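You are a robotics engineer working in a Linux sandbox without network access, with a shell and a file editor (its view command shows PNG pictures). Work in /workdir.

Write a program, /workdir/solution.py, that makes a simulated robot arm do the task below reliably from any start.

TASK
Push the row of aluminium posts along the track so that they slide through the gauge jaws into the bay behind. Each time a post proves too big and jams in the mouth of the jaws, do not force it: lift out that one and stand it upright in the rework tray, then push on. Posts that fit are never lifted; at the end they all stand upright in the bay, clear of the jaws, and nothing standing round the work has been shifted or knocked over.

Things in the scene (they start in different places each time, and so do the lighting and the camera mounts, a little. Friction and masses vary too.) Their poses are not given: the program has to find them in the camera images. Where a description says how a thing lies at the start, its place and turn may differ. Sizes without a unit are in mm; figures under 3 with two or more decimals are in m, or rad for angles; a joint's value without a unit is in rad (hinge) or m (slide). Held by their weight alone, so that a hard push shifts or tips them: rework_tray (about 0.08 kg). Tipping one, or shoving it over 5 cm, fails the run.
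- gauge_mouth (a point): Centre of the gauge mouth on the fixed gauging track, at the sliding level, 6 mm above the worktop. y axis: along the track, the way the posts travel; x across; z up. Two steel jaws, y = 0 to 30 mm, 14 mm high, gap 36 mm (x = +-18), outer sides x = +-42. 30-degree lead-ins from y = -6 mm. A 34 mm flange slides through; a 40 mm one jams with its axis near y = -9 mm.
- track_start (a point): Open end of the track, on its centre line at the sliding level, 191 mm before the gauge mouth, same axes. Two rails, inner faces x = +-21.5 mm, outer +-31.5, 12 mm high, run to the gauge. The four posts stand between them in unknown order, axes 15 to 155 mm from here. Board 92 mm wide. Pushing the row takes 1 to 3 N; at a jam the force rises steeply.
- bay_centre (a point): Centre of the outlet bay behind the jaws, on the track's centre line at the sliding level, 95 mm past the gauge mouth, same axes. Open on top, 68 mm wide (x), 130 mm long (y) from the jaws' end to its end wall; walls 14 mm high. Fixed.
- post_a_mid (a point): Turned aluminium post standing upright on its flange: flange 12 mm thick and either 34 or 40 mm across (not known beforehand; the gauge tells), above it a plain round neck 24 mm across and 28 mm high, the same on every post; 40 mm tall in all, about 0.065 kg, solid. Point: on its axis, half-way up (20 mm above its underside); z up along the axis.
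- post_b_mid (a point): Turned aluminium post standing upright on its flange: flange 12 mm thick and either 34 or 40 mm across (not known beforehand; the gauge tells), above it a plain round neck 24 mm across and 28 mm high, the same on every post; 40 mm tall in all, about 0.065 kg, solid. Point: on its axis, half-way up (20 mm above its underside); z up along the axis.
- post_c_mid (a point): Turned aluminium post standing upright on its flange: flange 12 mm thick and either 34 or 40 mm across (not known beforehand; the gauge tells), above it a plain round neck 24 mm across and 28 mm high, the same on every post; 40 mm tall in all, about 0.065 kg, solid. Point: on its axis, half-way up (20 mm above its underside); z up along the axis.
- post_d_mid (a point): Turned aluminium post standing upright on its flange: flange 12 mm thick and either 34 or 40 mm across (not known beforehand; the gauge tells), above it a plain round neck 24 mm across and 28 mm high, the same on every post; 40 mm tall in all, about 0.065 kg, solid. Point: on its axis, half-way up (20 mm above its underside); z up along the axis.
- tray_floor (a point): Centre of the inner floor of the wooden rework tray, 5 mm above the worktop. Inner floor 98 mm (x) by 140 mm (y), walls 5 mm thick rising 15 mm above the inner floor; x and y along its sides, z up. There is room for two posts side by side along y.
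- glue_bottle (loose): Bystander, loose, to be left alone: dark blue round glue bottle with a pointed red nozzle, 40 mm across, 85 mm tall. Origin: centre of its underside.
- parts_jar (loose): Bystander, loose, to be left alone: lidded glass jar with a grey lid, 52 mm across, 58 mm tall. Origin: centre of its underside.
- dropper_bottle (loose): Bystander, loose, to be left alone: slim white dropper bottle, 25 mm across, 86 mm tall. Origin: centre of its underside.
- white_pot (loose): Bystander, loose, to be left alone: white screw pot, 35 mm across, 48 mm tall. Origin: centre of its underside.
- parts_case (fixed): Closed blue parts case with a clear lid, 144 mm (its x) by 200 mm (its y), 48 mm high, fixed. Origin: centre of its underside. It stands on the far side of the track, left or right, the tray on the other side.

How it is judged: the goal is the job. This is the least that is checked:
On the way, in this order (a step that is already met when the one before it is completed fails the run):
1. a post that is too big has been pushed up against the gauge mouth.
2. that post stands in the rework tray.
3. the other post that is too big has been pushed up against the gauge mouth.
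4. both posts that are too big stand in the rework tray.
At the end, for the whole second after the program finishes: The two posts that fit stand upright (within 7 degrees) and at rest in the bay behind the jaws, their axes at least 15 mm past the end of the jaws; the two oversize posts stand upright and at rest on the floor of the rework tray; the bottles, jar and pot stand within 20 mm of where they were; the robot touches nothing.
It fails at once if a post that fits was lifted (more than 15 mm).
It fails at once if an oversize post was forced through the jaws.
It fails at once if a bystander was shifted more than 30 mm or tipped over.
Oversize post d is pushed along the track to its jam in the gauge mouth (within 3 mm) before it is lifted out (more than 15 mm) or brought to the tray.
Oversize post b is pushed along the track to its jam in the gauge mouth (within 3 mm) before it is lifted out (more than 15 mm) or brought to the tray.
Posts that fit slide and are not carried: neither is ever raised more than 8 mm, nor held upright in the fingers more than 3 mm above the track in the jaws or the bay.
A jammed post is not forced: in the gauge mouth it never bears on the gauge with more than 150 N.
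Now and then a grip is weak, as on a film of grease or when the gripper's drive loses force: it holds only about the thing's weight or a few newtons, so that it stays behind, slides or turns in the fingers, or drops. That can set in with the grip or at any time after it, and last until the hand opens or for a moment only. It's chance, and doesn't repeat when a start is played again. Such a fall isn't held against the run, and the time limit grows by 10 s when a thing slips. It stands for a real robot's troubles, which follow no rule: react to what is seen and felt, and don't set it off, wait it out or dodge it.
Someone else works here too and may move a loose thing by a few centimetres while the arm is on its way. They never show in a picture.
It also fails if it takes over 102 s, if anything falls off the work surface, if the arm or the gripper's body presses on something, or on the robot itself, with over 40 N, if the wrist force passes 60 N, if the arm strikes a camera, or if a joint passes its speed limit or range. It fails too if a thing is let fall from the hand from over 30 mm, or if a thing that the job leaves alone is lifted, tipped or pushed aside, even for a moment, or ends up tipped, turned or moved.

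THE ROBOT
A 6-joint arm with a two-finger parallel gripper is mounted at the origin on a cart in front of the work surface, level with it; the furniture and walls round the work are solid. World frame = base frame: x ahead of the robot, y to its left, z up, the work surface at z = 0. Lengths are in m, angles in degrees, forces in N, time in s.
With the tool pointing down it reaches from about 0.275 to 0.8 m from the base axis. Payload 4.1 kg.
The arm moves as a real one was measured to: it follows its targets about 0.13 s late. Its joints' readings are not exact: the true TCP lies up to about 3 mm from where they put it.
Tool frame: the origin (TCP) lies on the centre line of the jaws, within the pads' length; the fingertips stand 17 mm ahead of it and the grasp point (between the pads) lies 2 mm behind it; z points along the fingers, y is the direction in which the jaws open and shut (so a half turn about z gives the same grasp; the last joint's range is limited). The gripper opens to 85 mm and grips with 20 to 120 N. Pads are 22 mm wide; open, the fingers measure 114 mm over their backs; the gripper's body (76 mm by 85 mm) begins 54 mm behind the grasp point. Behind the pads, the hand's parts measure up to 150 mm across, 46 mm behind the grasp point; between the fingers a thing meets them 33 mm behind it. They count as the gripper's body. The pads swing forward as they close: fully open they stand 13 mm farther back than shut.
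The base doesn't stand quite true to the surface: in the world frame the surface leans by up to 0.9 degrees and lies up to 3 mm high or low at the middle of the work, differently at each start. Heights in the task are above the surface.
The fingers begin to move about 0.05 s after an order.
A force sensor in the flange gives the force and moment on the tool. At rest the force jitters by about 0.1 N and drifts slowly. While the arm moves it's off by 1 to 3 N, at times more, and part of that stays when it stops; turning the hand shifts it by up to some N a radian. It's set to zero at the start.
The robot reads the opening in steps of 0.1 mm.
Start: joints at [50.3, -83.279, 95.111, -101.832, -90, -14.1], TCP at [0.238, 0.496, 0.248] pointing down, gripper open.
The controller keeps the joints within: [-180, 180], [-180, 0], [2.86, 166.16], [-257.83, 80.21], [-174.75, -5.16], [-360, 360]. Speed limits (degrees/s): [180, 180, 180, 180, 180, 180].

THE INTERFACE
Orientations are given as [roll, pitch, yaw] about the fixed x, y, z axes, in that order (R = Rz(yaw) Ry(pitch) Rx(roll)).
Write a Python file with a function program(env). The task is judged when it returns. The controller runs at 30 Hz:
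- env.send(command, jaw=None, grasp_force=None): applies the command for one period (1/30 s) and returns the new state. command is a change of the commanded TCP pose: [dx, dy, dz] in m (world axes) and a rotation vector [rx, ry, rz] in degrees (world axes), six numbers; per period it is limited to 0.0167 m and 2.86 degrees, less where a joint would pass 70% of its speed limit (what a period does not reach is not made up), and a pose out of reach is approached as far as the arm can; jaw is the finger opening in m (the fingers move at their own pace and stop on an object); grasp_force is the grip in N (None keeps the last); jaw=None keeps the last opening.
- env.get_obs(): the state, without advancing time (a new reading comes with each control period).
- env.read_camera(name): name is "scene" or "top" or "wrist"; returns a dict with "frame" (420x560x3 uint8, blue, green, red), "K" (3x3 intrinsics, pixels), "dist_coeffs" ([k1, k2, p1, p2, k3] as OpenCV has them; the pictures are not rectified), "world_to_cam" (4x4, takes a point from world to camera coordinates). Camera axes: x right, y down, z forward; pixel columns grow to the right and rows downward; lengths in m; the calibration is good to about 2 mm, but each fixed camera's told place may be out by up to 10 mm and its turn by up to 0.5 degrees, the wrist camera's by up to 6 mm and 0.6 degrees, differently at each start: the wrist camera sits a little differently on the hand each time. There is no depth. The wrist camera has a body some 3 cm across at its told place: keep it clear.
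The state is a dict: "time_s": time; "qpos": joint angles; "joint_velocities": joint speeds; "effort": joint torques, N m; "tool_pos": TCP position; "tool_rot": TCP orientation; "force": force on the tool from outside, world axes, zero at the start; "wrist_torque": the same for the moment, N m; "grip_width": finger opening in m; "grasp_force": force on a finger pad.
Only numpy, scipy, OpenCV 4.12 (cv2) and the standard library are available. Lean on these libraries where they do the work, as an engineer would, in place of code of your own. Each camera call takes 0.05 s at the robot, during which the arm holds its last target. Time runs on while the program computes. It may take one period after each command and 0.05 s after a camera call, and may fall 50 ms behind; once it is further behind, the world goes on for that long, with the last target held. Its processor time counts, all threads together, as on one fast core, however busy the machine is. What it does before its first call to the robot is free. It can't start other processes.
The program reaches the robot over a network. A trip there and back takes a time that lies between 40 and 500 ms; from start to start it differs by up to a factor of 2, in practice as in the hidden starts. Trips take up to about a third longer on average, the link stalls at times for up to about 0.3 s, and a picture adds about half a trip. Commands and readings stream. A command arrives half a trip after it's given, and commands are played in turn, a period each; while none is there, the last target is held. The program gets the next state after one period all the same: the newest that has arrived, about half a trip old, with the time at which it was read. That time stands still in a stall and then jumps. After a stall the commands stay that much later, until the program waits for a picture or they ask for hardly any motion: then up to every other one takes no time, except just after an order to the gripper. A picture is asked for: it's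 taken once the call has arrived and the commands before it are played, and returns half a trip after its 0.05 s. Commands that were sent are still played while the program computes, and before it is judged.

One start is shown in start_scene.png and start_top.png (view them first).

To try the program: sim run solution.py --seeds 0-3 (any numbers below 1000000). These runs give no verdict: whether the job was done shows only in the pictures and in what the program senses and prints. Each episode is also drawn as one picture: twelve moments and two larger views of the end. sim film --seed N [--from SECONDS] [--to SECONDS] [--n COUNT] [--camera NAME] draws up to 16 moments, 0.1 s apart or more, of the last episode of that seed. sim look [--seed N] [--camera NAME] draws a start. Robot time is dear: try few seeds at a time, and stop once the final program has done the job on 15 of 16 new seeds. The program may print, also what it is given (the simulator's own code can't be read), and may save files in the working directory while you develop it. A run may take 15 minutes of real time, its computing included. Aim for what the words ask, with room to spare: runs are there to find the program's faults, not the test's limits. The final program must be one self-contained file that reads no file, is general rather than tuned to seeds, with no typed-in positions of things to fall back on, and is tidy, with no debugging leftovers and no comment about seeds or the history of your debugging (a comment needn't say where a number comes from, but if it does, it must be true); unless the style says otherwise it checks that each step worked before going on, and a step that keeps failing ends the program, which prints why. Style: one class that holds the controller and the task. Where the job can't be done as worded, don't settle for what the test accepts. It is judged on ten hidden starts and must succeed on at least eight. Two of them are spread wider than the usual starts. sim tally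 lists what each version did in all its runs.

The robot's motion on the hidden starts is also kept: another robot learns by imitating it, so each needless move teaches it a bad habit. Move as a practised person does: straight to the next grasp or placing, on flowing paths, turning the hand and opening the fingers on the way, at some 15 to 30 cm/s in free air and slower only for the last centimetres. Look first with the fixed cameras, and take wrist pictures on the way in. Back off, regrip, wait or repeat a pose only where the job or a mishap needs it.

View /workdir/start_scene.png

View /workdir/start_top.png

```bash
cd /workdir; ls -la; sim --help; sim run --help; sim look --help; sim film --help; nproc; python3 -V
```

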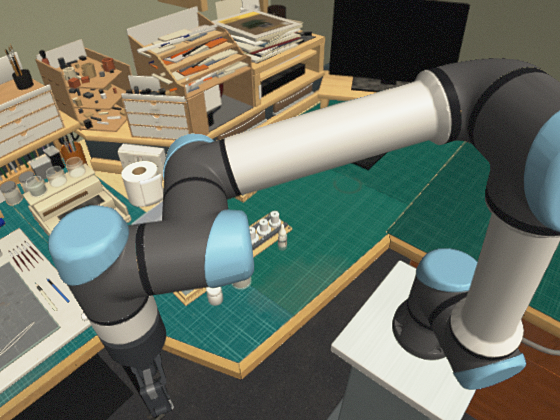

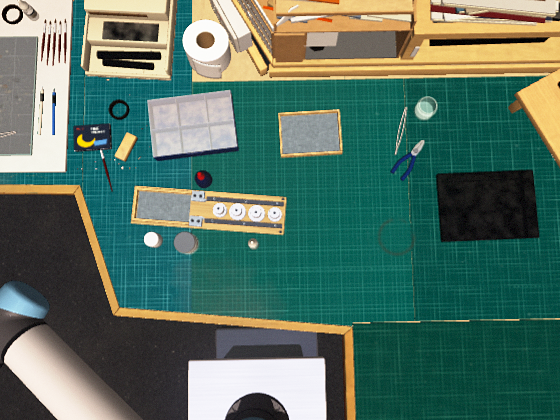

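```text
total 840
drwxr-xr-x  3 agent agent   4096 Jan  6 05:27 .
drwxr-xr-x 23 root  root    4096 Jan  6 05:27 ..
drwxr-xr-x  2 agent agent   4096 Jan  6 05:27 pics
-rw-r--r--  1 agent agent 429584 Jan  1  1970 start_scene.png
-rw-r--r--  1 agent agent 417178 Jan  1  1970 start_top.png
usage: sim [-h] {run,look,film,tally} ...

positional arguments:
  {run,look,film,tally}

options:
  -h, --help            show this help message and exit
usage: sim run [-h] [--seeds SEEDS] [--film] program

positional arguments:
  program

options:
  -h, --help     show this help message and exit
  --seeds SEEDS
  --film
usage: sim look [-h] [--seed SEED] [--camera CAMERA]

options:
  -h, --help       show this help message and exit
  --seed SEED
  --camera CAMERA
usage: sim film [-h] [--seed SEED] [--from START] [--to STOP] [--n N]
                [--camera CAMERA]

options:
  -h, --help       show this help message and exit
  --seed SEED
  --from START
  --to STOP
  --n N
  --camera CAMERA
4
Python 3.13.15
```

```bash
cd /workdir; for s in 0 1 2 3 4 5; do sim look --seed $s --camera top; done; sim look --seed 0 --camera wrist; sim look --seed 0; ls pics; python3 -c "import cv2,scipy,numpy;print(cv2.__version__,scipy.__version__,numpy.__version__)"
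```

```text
picture: /workdir/pics/look_1.png
picture: /workdir/pics/look_2.png
picture: /workdir/pics/look_3.png
picture: /workdir/pics/look_4.png
picture: /workdir/pics/look_5.png
picture: /workdir/pics/look_6.png
picture: /workdir/pics/look_7.png
picture: /workdir/pics/look_8.png
look_1.png
look_2.png
look_3.png
look_4.png
look_5.png
look_6.png
look_7.png
look_8.png
4.12.0 1.16.1 2.3.5
```

```bash
cd /workdir; python3 -c "
import cv2,numpy as np
im=[cv2.imread(f'pics/look_{i}.png') for i in range(1,9)]
print([i.shape for i in im])
cv2.imwrite('m.png',np.vstack([np.hstack(im[0:3]),np.hstack(im[3:6])]))
"
```

View /workdir/m.png

View /workdir/pics/look_7.png

```text
[(420, 560, 3), (420, 560, 3), (420, 560, 3), (420, 560, 3), (420, 560, 3), (420, 560, 3), (420, 560, 3), (420, 560, 3)]
```

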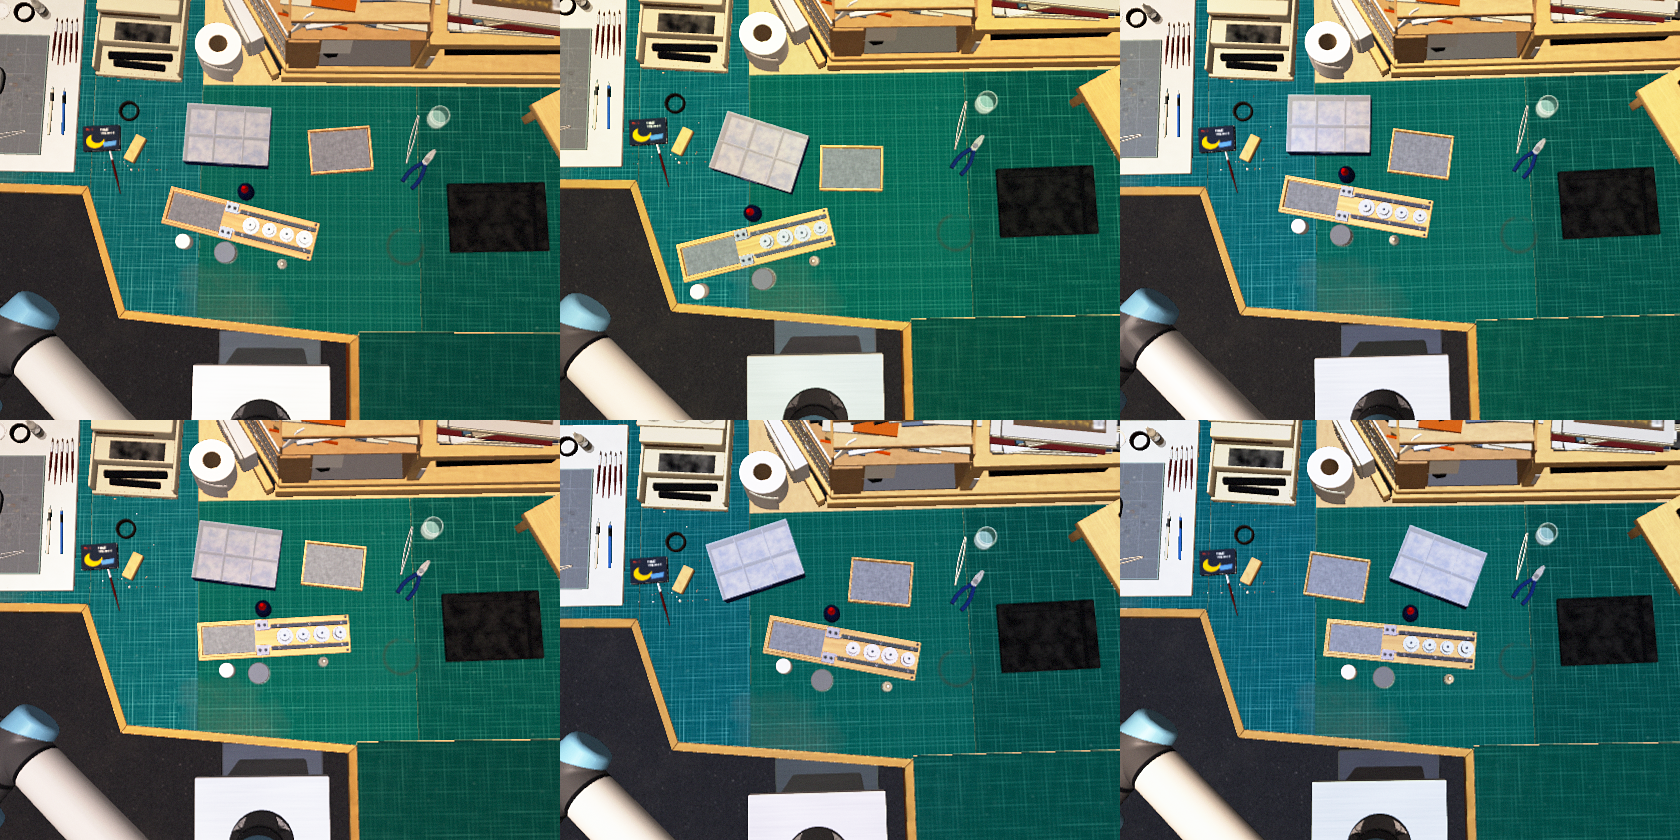

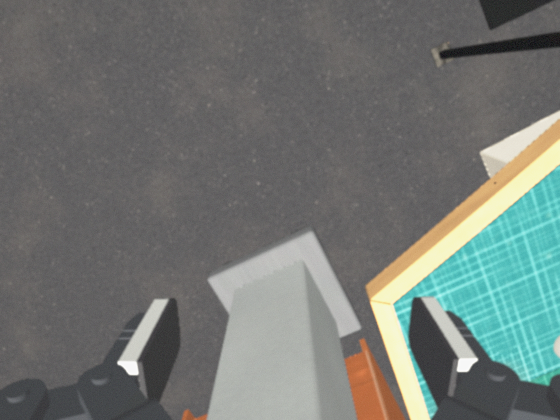

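```bash
cd /workdir; mkdir -p d; cat > probe0.py <<'E'
import numpy as np, pickle, time, os
def program(env):
    o=env.get_obs(); print(o)
    D={'obs':o}
    for c in ('top','scene','wrist'):
        r=env.read_camera(c); D[c]=r
        print(c,r['K'],r['dist_coeffs'],np.linalg.inv(r['world_to_cam']),r.keys(), env.get_obs()['time_s'])
    n=len(os.listdir('d'))
    pickle.dump(D,open(f'd/p0_{n}.pkl','wb'))
E
sim run probe0.py --seeds 0; ls d
```

```text
seed 0: ran (1.83 s)
  peaks (forces smoothed over 0.04 s; joint_speed as a share of its limit): {'wrist_N': 0.01, 'joint_speed': 0.0}
  printed:
    {'time_s': 0.0, 'qpos': array([  50.29973565,  -83.27941552,   95.11145236, -101.83155975,
            -90.00021046,  -14.1009497 ]), 'joint_velocities': array([ 0.06474148, -0.05048505, -0.19247493, -0.04423177, -0.14775581,
           -0.0250763 ]), 'effort': array([-6.09286639e-02, -2.82383973e+01, -2.26482048e+01, -2.50871197e+00,
           -8.63399144e-03,  1.44006628e-03]), 'tool_pos': array([0.23762587, 0.4959953 , 0.24830186]), 'tool_rot': array([1.79999912e+02, 5.13988903e-04, 6.44006854e+01]), 'force': array([0., 0., 0.]), 'wrist_torque': array([-4.54392508e-05, -6.39344776e-04,  3.86746304e-04]), 'grasp_force': 0.0, 'grip_width': 0.085396}
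    top [[567.1858518    0.         288.73779833]
     [  0.         567.1858518  207.8169818 ]
     [  0.           0.           1.        ]] [0.0021261 0.        0.        0.        0.       ] [[-1.90481112e-04 -9.93371536e-01  1.14947617e-01  3.67767844e-01]
     [-9.99977229e-01  9.64617986e-04  6.67910564e-03 -7.11195987e-02]
     [-6.74571397e-03 -1.14943727e-01 -9.93349100e-01  1.35960174e+00]
     [ 0.00000000e+00  0.00000000e+00  0.00000000e+00  1.00000000e+00]] dict_keys(['frame', 'K', 'dist_coeffs', 'world_to_cam']) 0.1333
    scene [[412.58379889   0.         279.41418158]
     [  0.         412.58379889 209.00061064]
     [  0.           0.           1.        ]] [-0.10878604  0.          0.          0.          0.        ] [[-0.78699139 -0.39407893  0.4747066  -0.07163996]
     [-0.61645497  0.53351568 -0.57908919  0.5796208 ]
     [-0.02505656 -0.74837345 -0.66280416  0.81877102]
     [ 0.          0.          0.          1.        ]] dict_keys(['frame', 'K', 'dist_coeffs', 'world_to_cam']) 0.3167
    wrist [[400.81212657   0.         287.03915767]
     [  0.         400.81212657 211.12021467]
     [  0.           0.           1.        ]] [-0.04570429  0.          0.          0.          0.        ] [[ 0.90223023 -0.40928708 -0.13588485  0.27259757]
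     [-0.43125286 -0.85718731 -0.28151534  0.5688354 ]
     [-0.00125818  0.31259238 -0.94988653  0.37299466]
     [ 0.          0.          0.          1.        ]] dict_keys(['frame', 'K', 'dist_coeffs', 'world_to_cam']) 0.4917
1 run
p0_0.pkl
```

```bash
cd /workdir; cat > probe1.py <<'E'
import numpy as np, pickle, os
from scipy.spatial.transform import Rotation as R
def program(env):
    o=env.get_obs()
    p=o['tool_pos'].copy(); r=R.from_euler('xyz',o['tool_rot'],degrees=True)
    L=[];S=[]
    def snap(cs):
        for c in cs:
            d=env.read_camera(c); S.append((c,d,env.get_obs(),p.copy()))
    def go(t,yaw,T,jaw=None):
        nonlocal p,r
        p0=p.copy(); r0=r; rv=(R.from_euler('xyz',[180,0,yaw],degrees=True)*r0.inv()).as_rotvec()
        n=int(T*30)
        for i in range(1,n+12):
            u=min(1,i/n); s=u**3*(10-15*u+6*u*u)
            q=p0+s*(np.array(t)-p0); rn=R.from_rotvec(rv*s)*r0
            o=env.send(np.r_[q-p,(rn*r.inv()).as_rotvec(degrees=True)],jaw=jaw); p=q;r=rn
            L.append((p.copy(),o))
    snap(['top','wrist'])
    go([0.47,0.0,0.2],80,2.5); snap(['wrist','top','scene'])
    go([0.45,-0.1,0.13],80,1.2,0.04); snap(['wrist'])
    go([0.45,-0.05,0.12],80,1.0,0.0); snap(['wrist','scene'])
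    go([0.65,-0.2,0.12],90,1.5,0.024); snap(['wrist','top','scene'])
    pickle.dump((S,L),open(f'd/p1.pkl','wb'))
E
sim run probe1.py --seeds 0; python3 -c "
import pickle,cv2,numpy as np
S,L=pickle.load(open('d/p1.pkl','rb'))
w=[s[1]['frame'] for s in S if s[0]=='wrist'][1:]
cv2.imwrite('m.png',cv2.resize(np.vstack([np.hstack(w[:2]),np.hstack(w[2:])]),None,fx=1.6,fy=1.6,interpolation=cv2.INTER_CUBIC))
w=[s[1]['frame'] for s in S if s[0]!='wrist']
cv2.imwrite('m2.png',np.vstack([np.hstack(w[:3]),np.hstack(w[3:])]))
for p,o in L[::6]: print(o['time_s'],(p*1000).round(1),(o['tool_pos']*1000).round(2),o['force'].round(2),o['grip_width'])
"
```

View /workdir/m.png

View /workdir/m2.png

```text
seed 0: ran (10.92 s)
  peaks (forces smoothed over 0.04 s; joint_speed as a share of its limit): {'wrist_N': 0.78, 'joint_speed': 0.37}
seed 0 drawn, picture: /workdir/pics/film_2_0.png
1 run
0.35 [237.6 496.  248.3] [237.63 496.   248.3 ] [0.17 0.32 0.08] 0.085396
0.55 [239.3 492.5 248. ] [237.69 495.88 248.29] [-0.18 -0.19 -0.28] 0.085396
0.75 [246.8 476.4 246.4] [239.57 491.78 247.83] [-1.15  0.75  0.39] 0.085396
0.95 [262.5 442.9 243.1] [247.36 475.34 246.28] [-1.41 -0.05 -0.67] 0.085396
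1.15 [286.4 391.9 238.2] [263.31 441.72 243.07] [ 0.03  1.05 -0.28] 0.085396
1.35 [316.8 327.  231.8] [287.43 390.87 238.2 ] [-1.75  2.2  -2.49] 0.085396
1.55 [350.9 254.2 224.8] [317.97 326.34 231.94] [-1.26  2.31  0.14] 0.085396
1.75 [385.3 180.8 217.6] [352.01 254.09 224.85] [-1.56  2.35 -1.25] 0.085396
1.95 [416.6 114.1 211.1] [386.12 181.27 217.69] [ 1.21  0.76 -1.33] 0.085396
2.15 [441.7  60.4 205.9] [416.94 115.02 211.23] [-2.67  1.63 -0.96] 0.085396
2.35 [458.8  23.9 202.3] [441.63  61.56 206.  ] [-1.29 -0.24 -1.03] 0.085396
2.55 [467.6   5.1 200.5] [458.47  24.99 202.41] [-1.56 -0.06 -0.42] 0.085396
2.75 [4.7e+02 1.0e-01 2.0e+02] [467.22   5.96 200.54] [-1.76  0.73 -0.88] 0.085396
2.95 [470.   0. 200.] [4.6977e+02 4.5000e-01 2.0001e+02] [-1.36  0.79  0.05] 0.085396
3.15 [470.   0. 200.] [4.6999e+02 2.0000e-02 1.9999e+02] [-1.06  0.8  -1.05] 0.085396
3.875 [469.6  -2.2 198.5] [ 4.7e+02 -1.0e-02  2.0e+02] [-1.12  0.64 -0.64] 0.081992
4.075 [466.6 -17.1 188.1] [469.47  -2.89 198.02] [-1.57  1.    0.7 ] 0.054167999999999994
4.275 [461.  -44.8 168.6] [466.55 -17.97 187.5 ] [-1.42  1.03  1.03] 0.039959999999999996
4.475 [455.1 -74.7 147.7] [461.19 -45.19 168.38] [-1.27  2.1  -1.05] 0.039959999999999996
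4.675 [451.1 -94.6 133.8] [455.28 -74.33 147.95] [-1.86 -0.56 -0.33] 0.039959999999999996
4.875 [ 450. -100.  130.] [451.24 -93.75 134.31] [-2.02 -0.43 -0.76] 0.039959999999999996
5.075 [ 450. -100.  130.] [450.05 -99.57 130.25] [-1.6  -0.21 -0.27] 0.039959999999999996
5.275 [ 450. -100.  130.] [450.   -99.98 130.01] [-2.24  0.06  0.29] 0.039959999999999996
5.6583 [450.  -97.1 129.4] [450.02 -99.91 130.  ] [-1.69  0.15  0.1 ] 0.031672
5.8583 [450.  -84.1 126.8] [450.02 -96.48 129.29] [-1.35 -0.23 -0.05] 0.0017759999999999998
6.0583 [450.  -65.9 123.2] [450.02 -83.67 126.71] [-1.24  0.02 -0.32] 0.0
6.2583 [450.  -52.9 120.6] [450.08 -66.07 123.25] [-2.83 -0.59 -0.23] 0.0
6.4583 [450. -50. 120.] [450.   -53.49 120.7 ] [-2.17  0.11 -0.53] 0.0
6.6583 [450. -50. 120.] [450.   -50.18 120.04] [-1.82  0.44  0.05] 0.0
7.2083 [450. -50. 120.] [450. -50. 120.] [-2.41  0.29 -0.26] 0.0
7.4083 [455.9 -54.4 120. ] [450.2  -50.19 120.  ] [-2.61  0.45 -0.07] 0.013319999999999999
7.6083 [479.7 -72.3 120. ] [456.97 -55.17 120.05] [-3.03  1.14 -0.86] 0.023975999999999997
7.8083 [ 521.3 -103.5  120. ] [481.04 -73.1  120.23] [-1.83  1.56 -0.95] 0.023975999999999997
8.0083 [ 570.7 -140.5  120. ] [ 522.18 -103.88  120.38] [-3.56 -0.28 -0.91] 0.023975999999999997
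8.2083 [ 614.4 -173.3  120. ] [ 570.79 -140.38  120.37] [-5.32  1.6   1.03] 0.023975999999999997
8.4083 [ 641.5 -193.7  120. ] [ 613.7  -172.72  120.16] [-2.57 -0.63  0.26] 0.023975999999999997
8.6083 [ 649.8 -199.9  120. ] [ 640.42 -192.89  119.94] [-2.81 -1.43 -1.44] 0.023975999999999997
8.8083 [ 650. -200.  120.] [ 649.18 -199.44  119.91] [-2.77  0.22 -0.54] 0.023975999999999997
9.0083 [ 650. -200.  120.] [ 649.97 -199.98  119.98] [-3.48  0.35 -0.12] 0.023975999999999997
```

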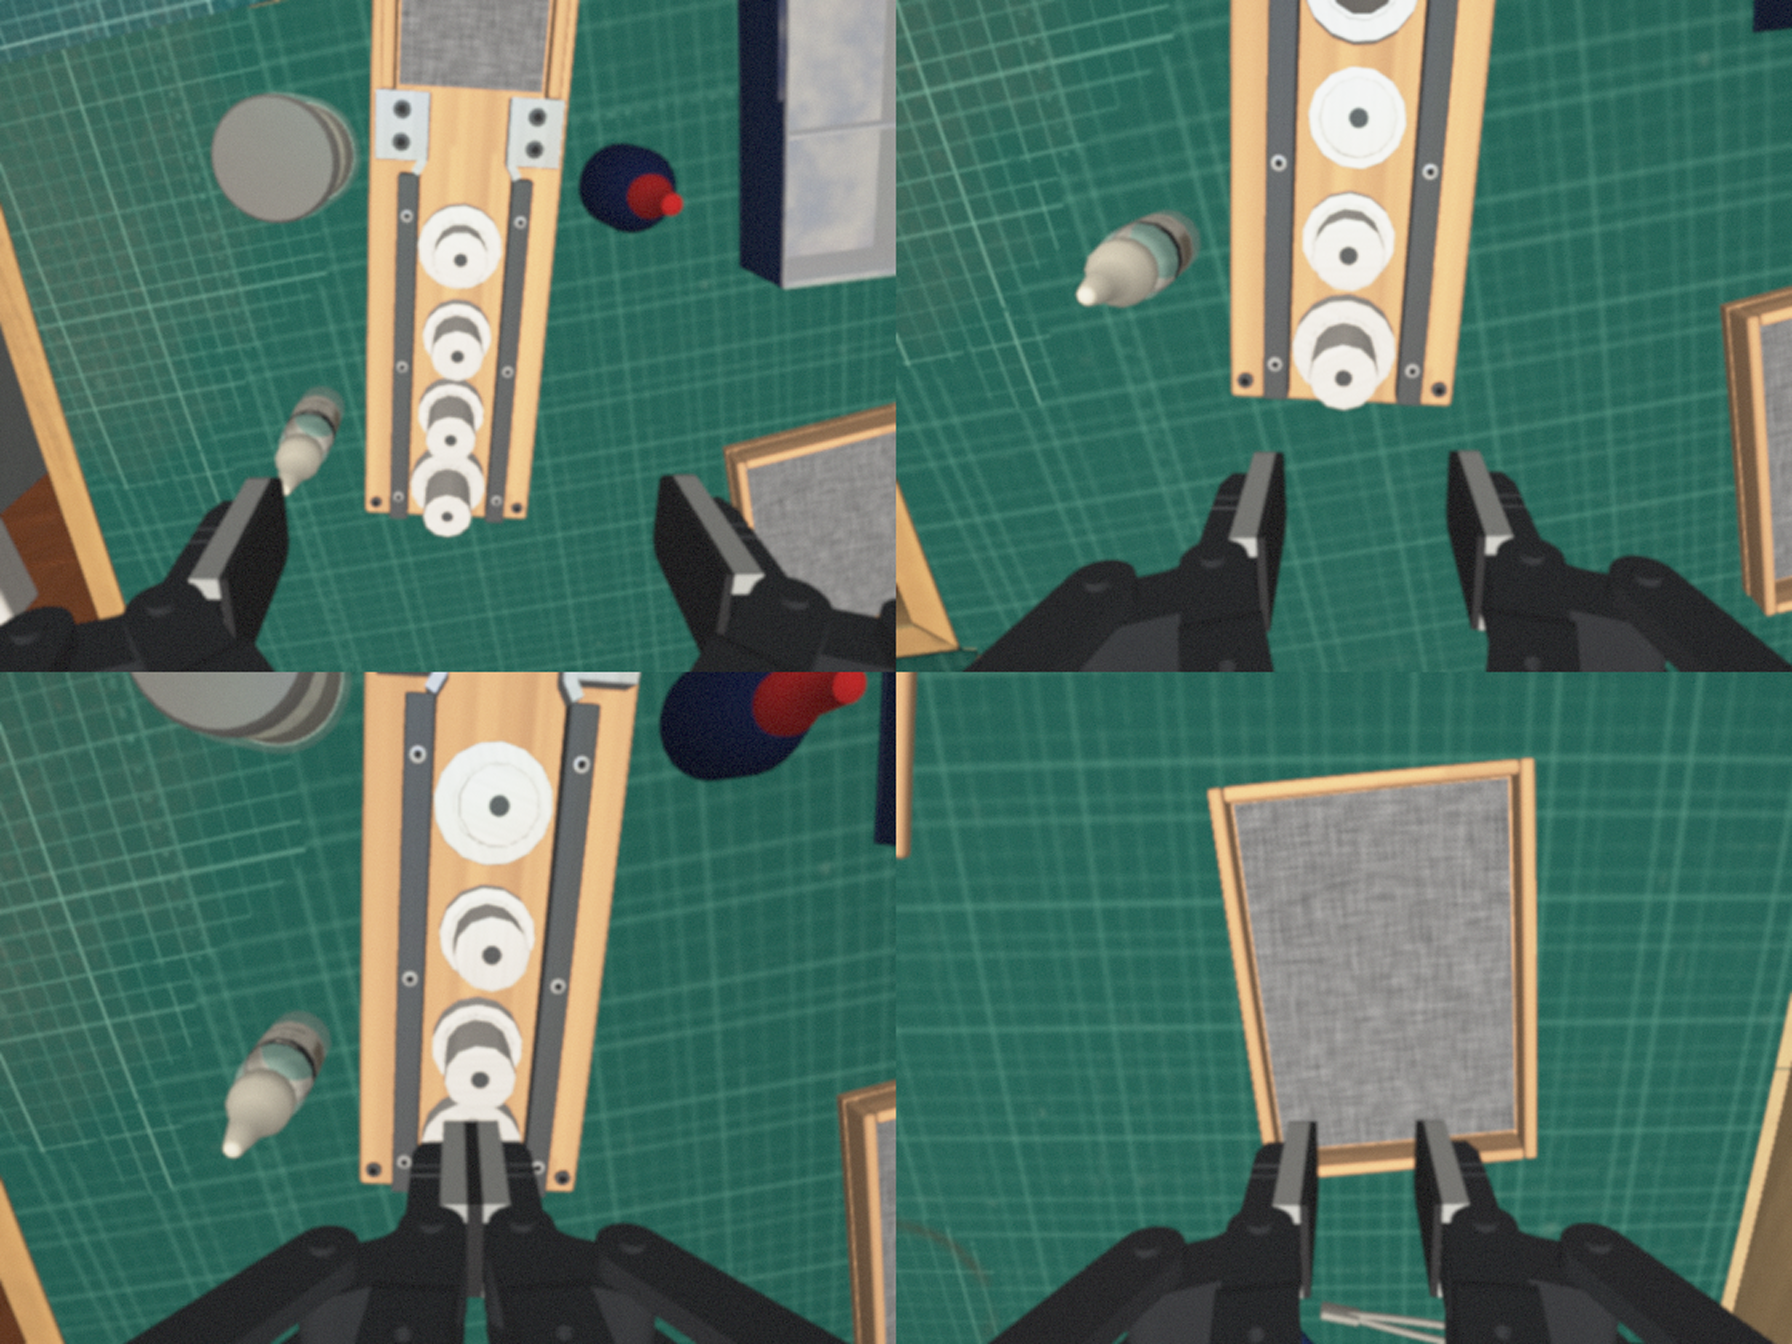

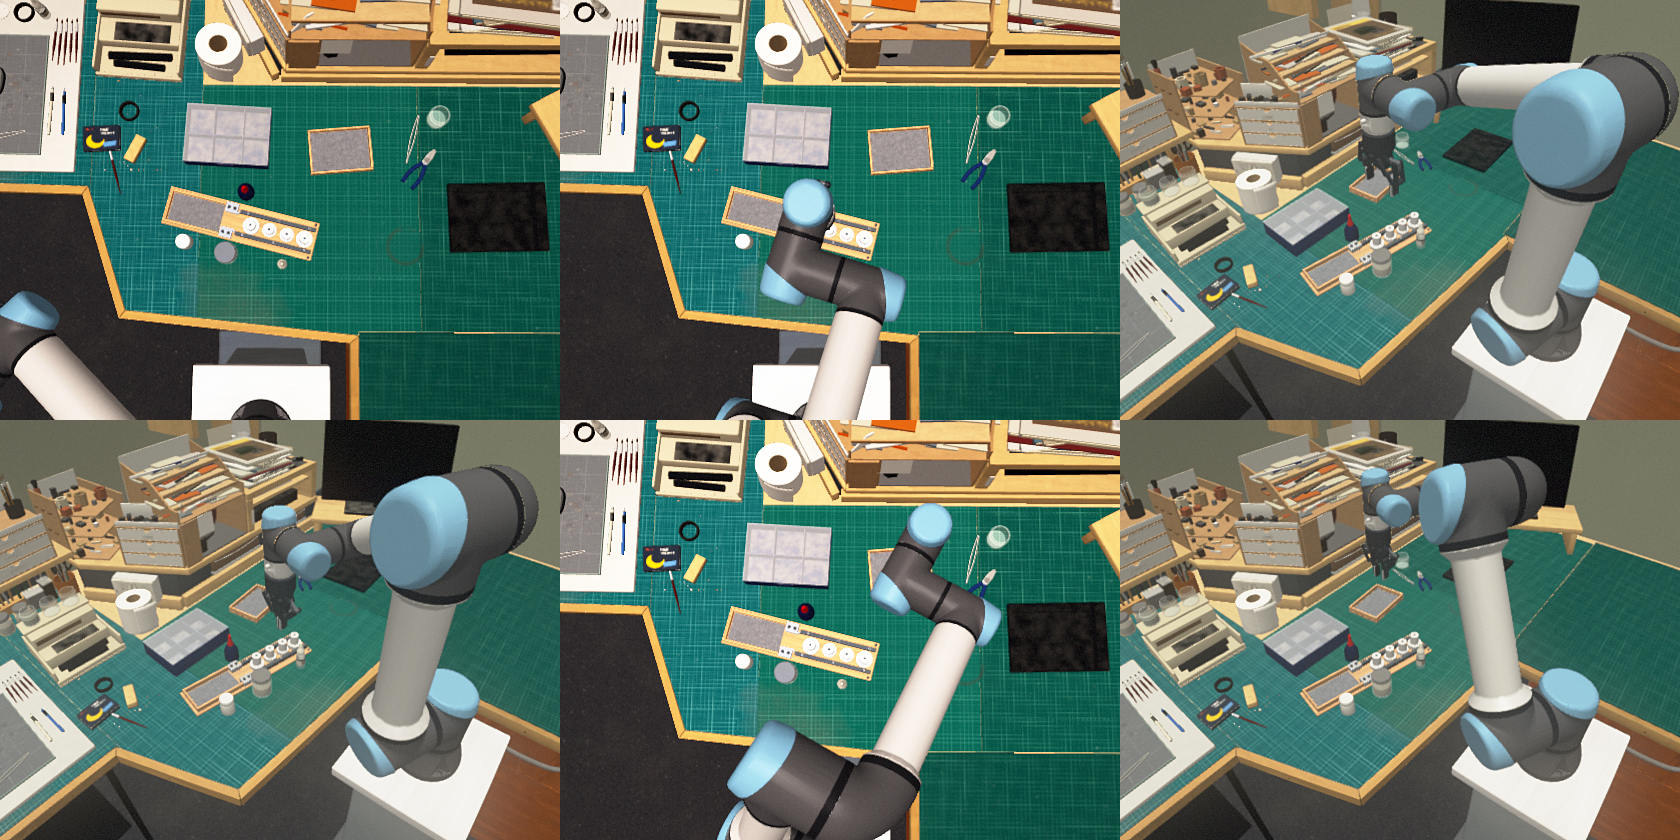

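```bash
cd /workdir; cat > u.py <<'E'
import numpy as np,cv2,pickle
from scipy.spatial.transform import Rotation as R
np.set_printoptions(precision=4,suppress=True,linewidth=150)
def T_of(o):
    T=np.eye(4);T[:3,:3]=R.from_euler('xyz',o['tool_rot'],degrees=True).as_matrix();T[:3,3]=o['tool_pos'];return T
def proj(d,P,W=None):
    W=d['world_to_cam'] if W is None else W
    return cv2.projectPoints(np.asarray(P,float).reshape(-1,3),cv2.Rodrigues(W[:3,:3])[0],W[:3,3].copy(),d['K'],np.asarray(d['dist_coeffs']))[0][:,0]
E
python3 -c "
from u import *
S,L=pickle.load(open('d/p1.pkl','rb'))
w=[s for s in S if s[0]=='wrist']
for s in w: print(np.linalg.inv(s[1]['world_to_cam']@T_of(s[2]))[:3],s[2]['grip_width'])
z=lambda im,x,y,W,H,f: cv2.resize(im[y:y+H,x:x+W],None,fx=f,fy=f,interpolation=cv2.INTER_CUBIC)
a=z(w[0][1]['frame'],100,280,100,120,5);b=z(w[1][1]['frame'],100,280,100,120,5);c=z(w[3][1]['frame'],245,260,100,120,5)
d=z(w[1][1]['frame'],215,40,150,120,5);e=z(w[1][1]['frame'],215,220,150,120,5)
cv2.imwrite('m.png',np.vstack([np.hstack([a,b,c]),np.hstack([d,e])]))
"
```

View /workdir/m.png

```text
[[ 0.0009 -0.9499 -0.3126  0.0808]
 [ 1.      0.0013 -0.0009  0.0001]
 [ 0.0013 -0.3126  0.9499 -0.1247]] 0.085396
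[[ 0.0009 -0.9499 -0.3126  0.0808]
 [ 1.      0.0013 -0.0009  0.0001]
 [ 0.0013 -0.3126  0.9499 -0.1247]] 0.085396
[[ 0.0009 -0.9499 -0.3126  0.0808]
 [ 1.      0.0013 -0.0009  0.0001]
 [ 0.0013 -0.3126  0.9499 -0.1247]] 0.039959999999999996
[[ 0.0009 -0.9499 -0.3126  0.0808]
 [ 1.      0.0013 -0.0009  0.0001]
 [ 0.0013 -0.3126  0.9499 -0.1247]] 0.0
[[ 0.0009 -0.9499 -0.3126  0.0808]
 [ 1.      0.0012 -0.0009  0.0001]
 [ 0.0013 -0.3126  0.9499 -0.1247]] 0.023975999999999997
```

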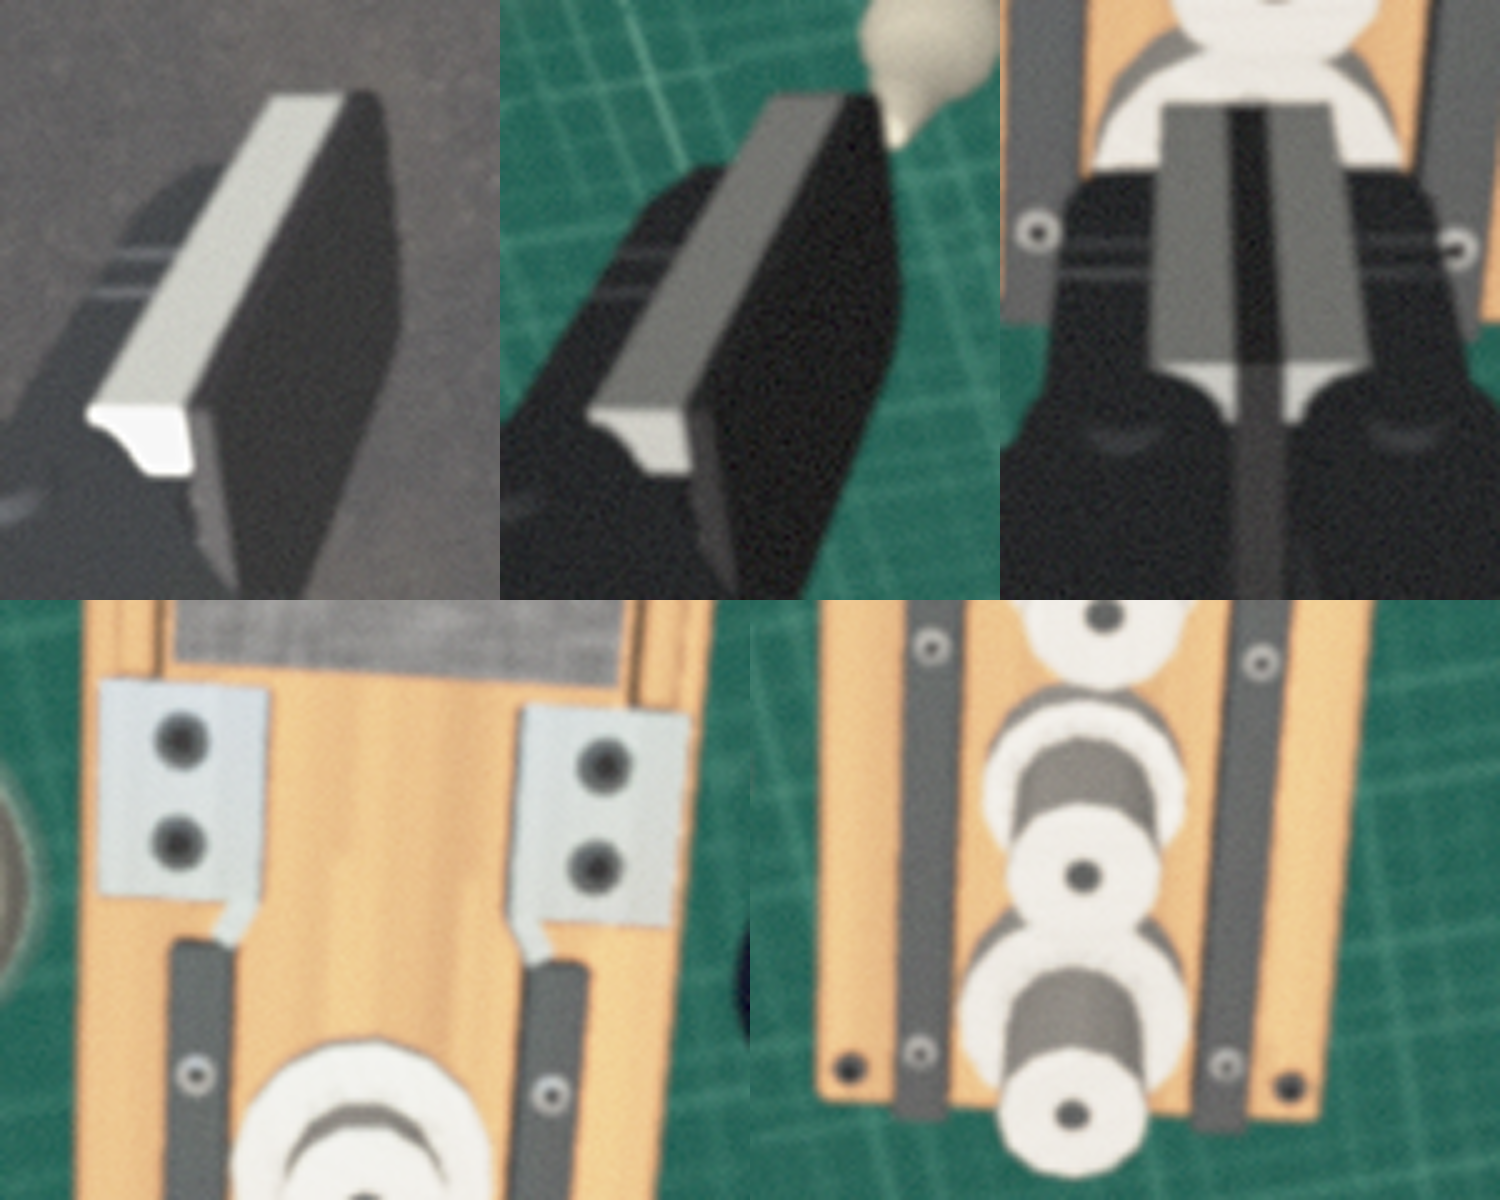

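```bash
cd /workdir; cat >> u.py <<'E'
def pose(v):
    T=np.eye(4);T[:3,:3]=R.from_rotvec(v[3:]).as_matrix();T[:3,3]=v[:3];return T
def ortho(d,W,xs,ys,z):
    X,Y=np.meshgrid(xs,ys);P=np.c_[X.ravel(),Y.ravel(),np.full(X.size,z)]
    uv=proj(d,P,W).reshape(*X.shape,2).astype(np.float32)
    return cv2.remap(d['frame'],uv[...,0],uv[...,1],cv2.INTER_CUBIC)
def hit(d,W,uv,z):
    n=cv2.undistortPoints(np.array(uv,float).reshape(-1,1,2),d['K'],np.asarray(d['dist_coeffs']))[:,0]
    C=np.linalg.inv(W);r=np.c_[n,np.ones(len(n))]@C[:3,:3].T
    return C[:3,3]+r*((z-C[2,3])/r[:,2:])
E
cat > b0.py <<'E'
from u import *
from scipy.optimize import least_squares
S,L=pickle.load(open('d/p1.pkl','rb'))
w=[s for s in S if s[0]=='wrist']
def zp(x0,y0,ox,oy,p): return [x0+(p[0]-ox+.5)/5-.5,y0+(p[1]-oy+.5)/5-.5]
A=lambda p:zp(215,40,0,600,p);B=lambda p:zp(215,220,750,600,p)
# jaw corners, board corners
uv=[A((99,678)),A((269,688)),A((523,704)),A((689,715)),A((98,893)),A((670,927)),B((817,1101)),B((1319,1121))]
P=np.array([[-42,30,14],[-18,30,14],[18,30,14],[42,30,14],[-42,0,14],[42,0,14],[-46,-191,0],[46,-191,0]])/1e3
d=w[1][1]
T0=pose([.5,.08,.006,0,0,-.23])
def f(v): return np.r_[(proj(d,P,d['world_to_cam']@T0@pose(v))-uv).ravel(),v[3:5]/.02]
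r=least_squares(f,np.zeros(6));print(r.fun,r.x);T=T0@pose(r.x);W=d['world_to_cam']@T
print(hit(d,W,[A((181,741)),A((178,843)),A((605,766)),A((595,868))],.0145)*1e3)
print(hit(d,W,[A((196,1075)),A((551,1095)),B((931,648)),B((1261,663)),B((920,1053)),B((1226,1065))],.0125)*1e3)
print(hit(d,W,[B((850,1069)),B((1290,1087))],.0005)*1e3)
print(hit(d,W,[B((920,1119)),B((1226,1132)),A((196,940)),A((555,960))],.012)*1e3)
xs=np.arange(-.12,.12,.0004);ys=np.arange(.1,-.22,-.0004)
cv2.imwrite('m.png',np.hstack([ortho(s[1],s[1]['world_to_cam']@T,xs,ys,.012) for s in w[1:4]]))
# pads
out=[]
for s in w:
    d=s[1];F=np.eye(4);F[:3,:3]=[[0,0,1],[1,0,0],[0,1,0]]
    out.append(ortho(d,d['world_to_cam']@T_of(s[2])@F,np.arange(-.06,.06,.0002),np.arange(.03,-.05,-.0002),.011))
cv2.imwrite('m2.png',np.vstack([np.hstack(out[:3]),np.hstack(out[2:])]))
E
python3 b0.py
```

View /workdir/m.png

View /workdir/m2.png

```text
[ 0.1234 -0.0058  0.0476 -0.0725 -0.0538 -0.1916  0.3227 -0.2248 -0.6164  0.6311  0.0796  0.5286 -0.8147 -0.7172  0.9328 -0.0898 -1.2823  0.3985] [-0.0119 -0.0197  0.0038 -0.0256  0.008  -0.0001]
[[-30.1851  22.091   14.5   ]
 [-30.1525   8.0794  14.5   ]
 [ 30.3654  22.156   14.5   ]
 [ 30.1551   8.0169  14.5   ]]
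[[ -26.5607  -25.1151   12.5   ]
 [  26.6669  -25.1247   12.5   ]
 [ -26.4852  -99.9991   12.5   ]
 [  26.4331  -99.7124   12.5   ]
 [ -26.2207 -173.4256   12.5   ]
 [  26.2026 -173.0306   12.5   ]]
[[ -39.3935 -184.5188    0.5   ]
 [  39.2678 -184.0934    0.5   ]]
[[ -25.9084 -186.7062   12.    ]
 [  27.2377 -186.55     12.    ]
 [ -27.2676   -5.505    12.    ]
 [  25.6926   -5.4033   12.    ]]
```

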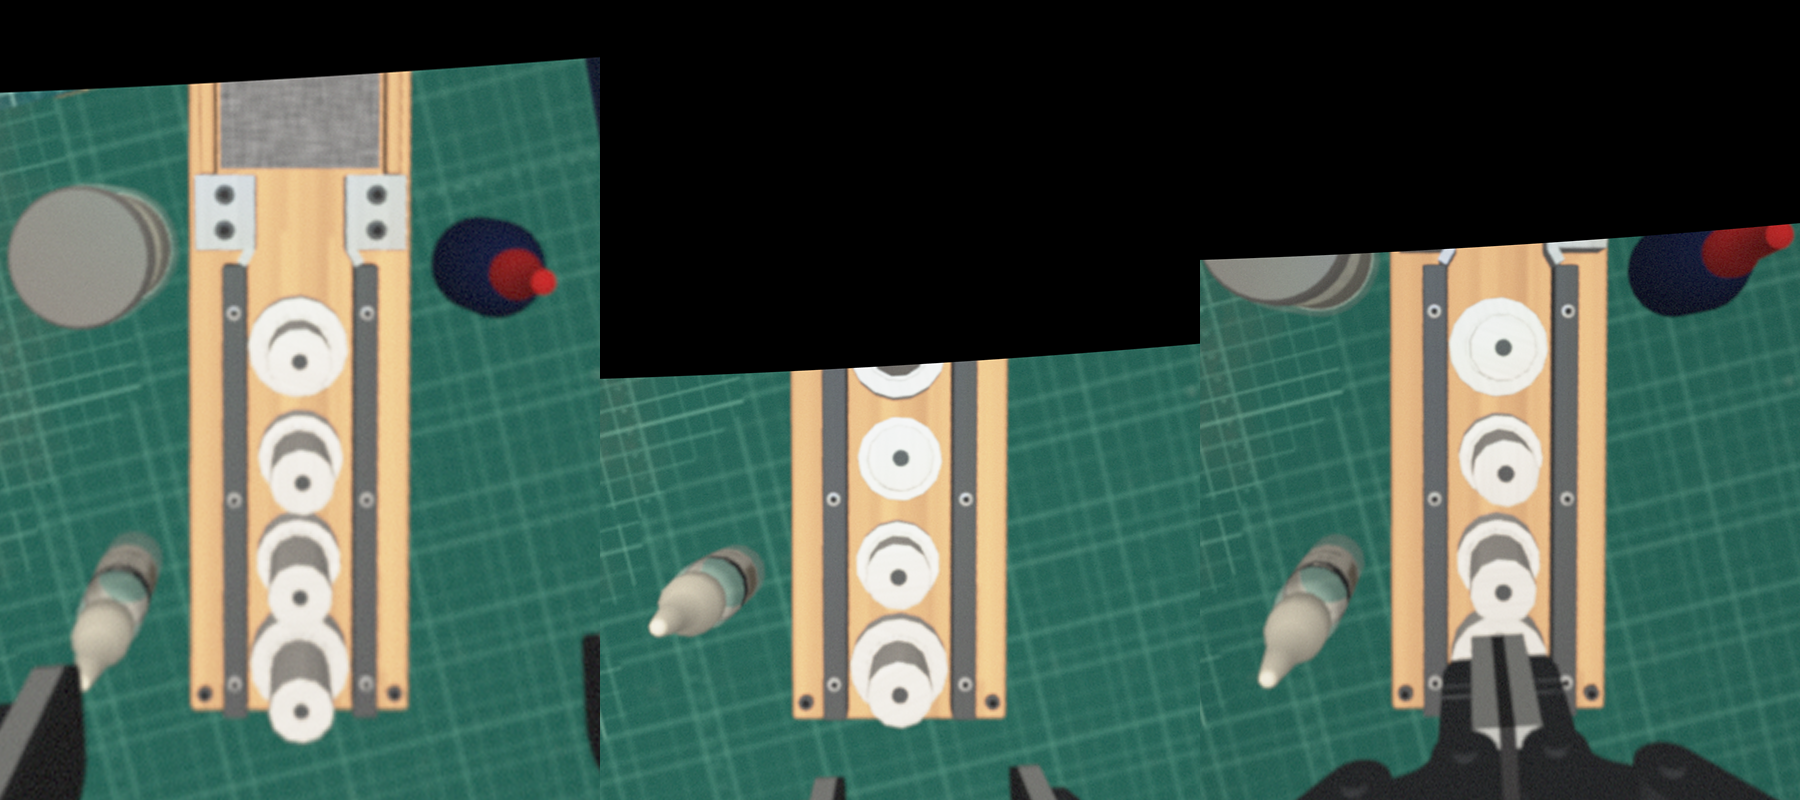

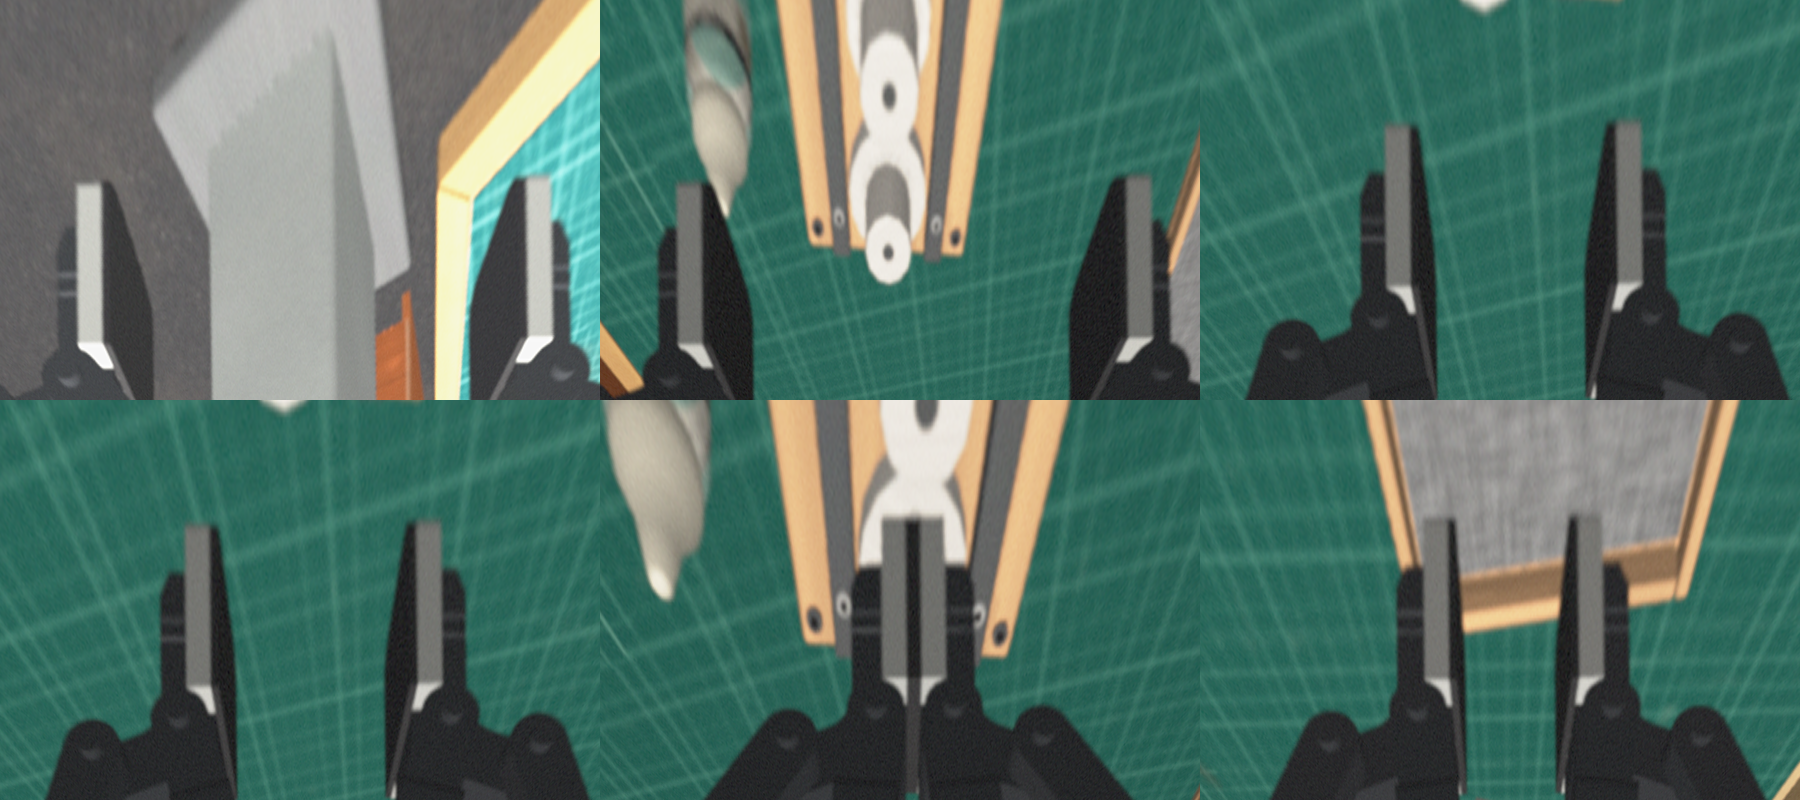

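```bash
cd /workdir; for s in $(seq 10 33); do f=$(sim look --seed $s --camera top | cut -d' ' -f2); cp $f d/top_$s.png; done; python3 -c "
import cv2,numpy as np
im=[cv2.imread(f'd/top_{i}.png')[70:330,90:440] for i in range(10,34)]
cv2.imwrite('m.png',np.vstack([np.hstack(im[i:i+6]) for i in range(0,24,6)]))
"
```

View /workdir/m.png

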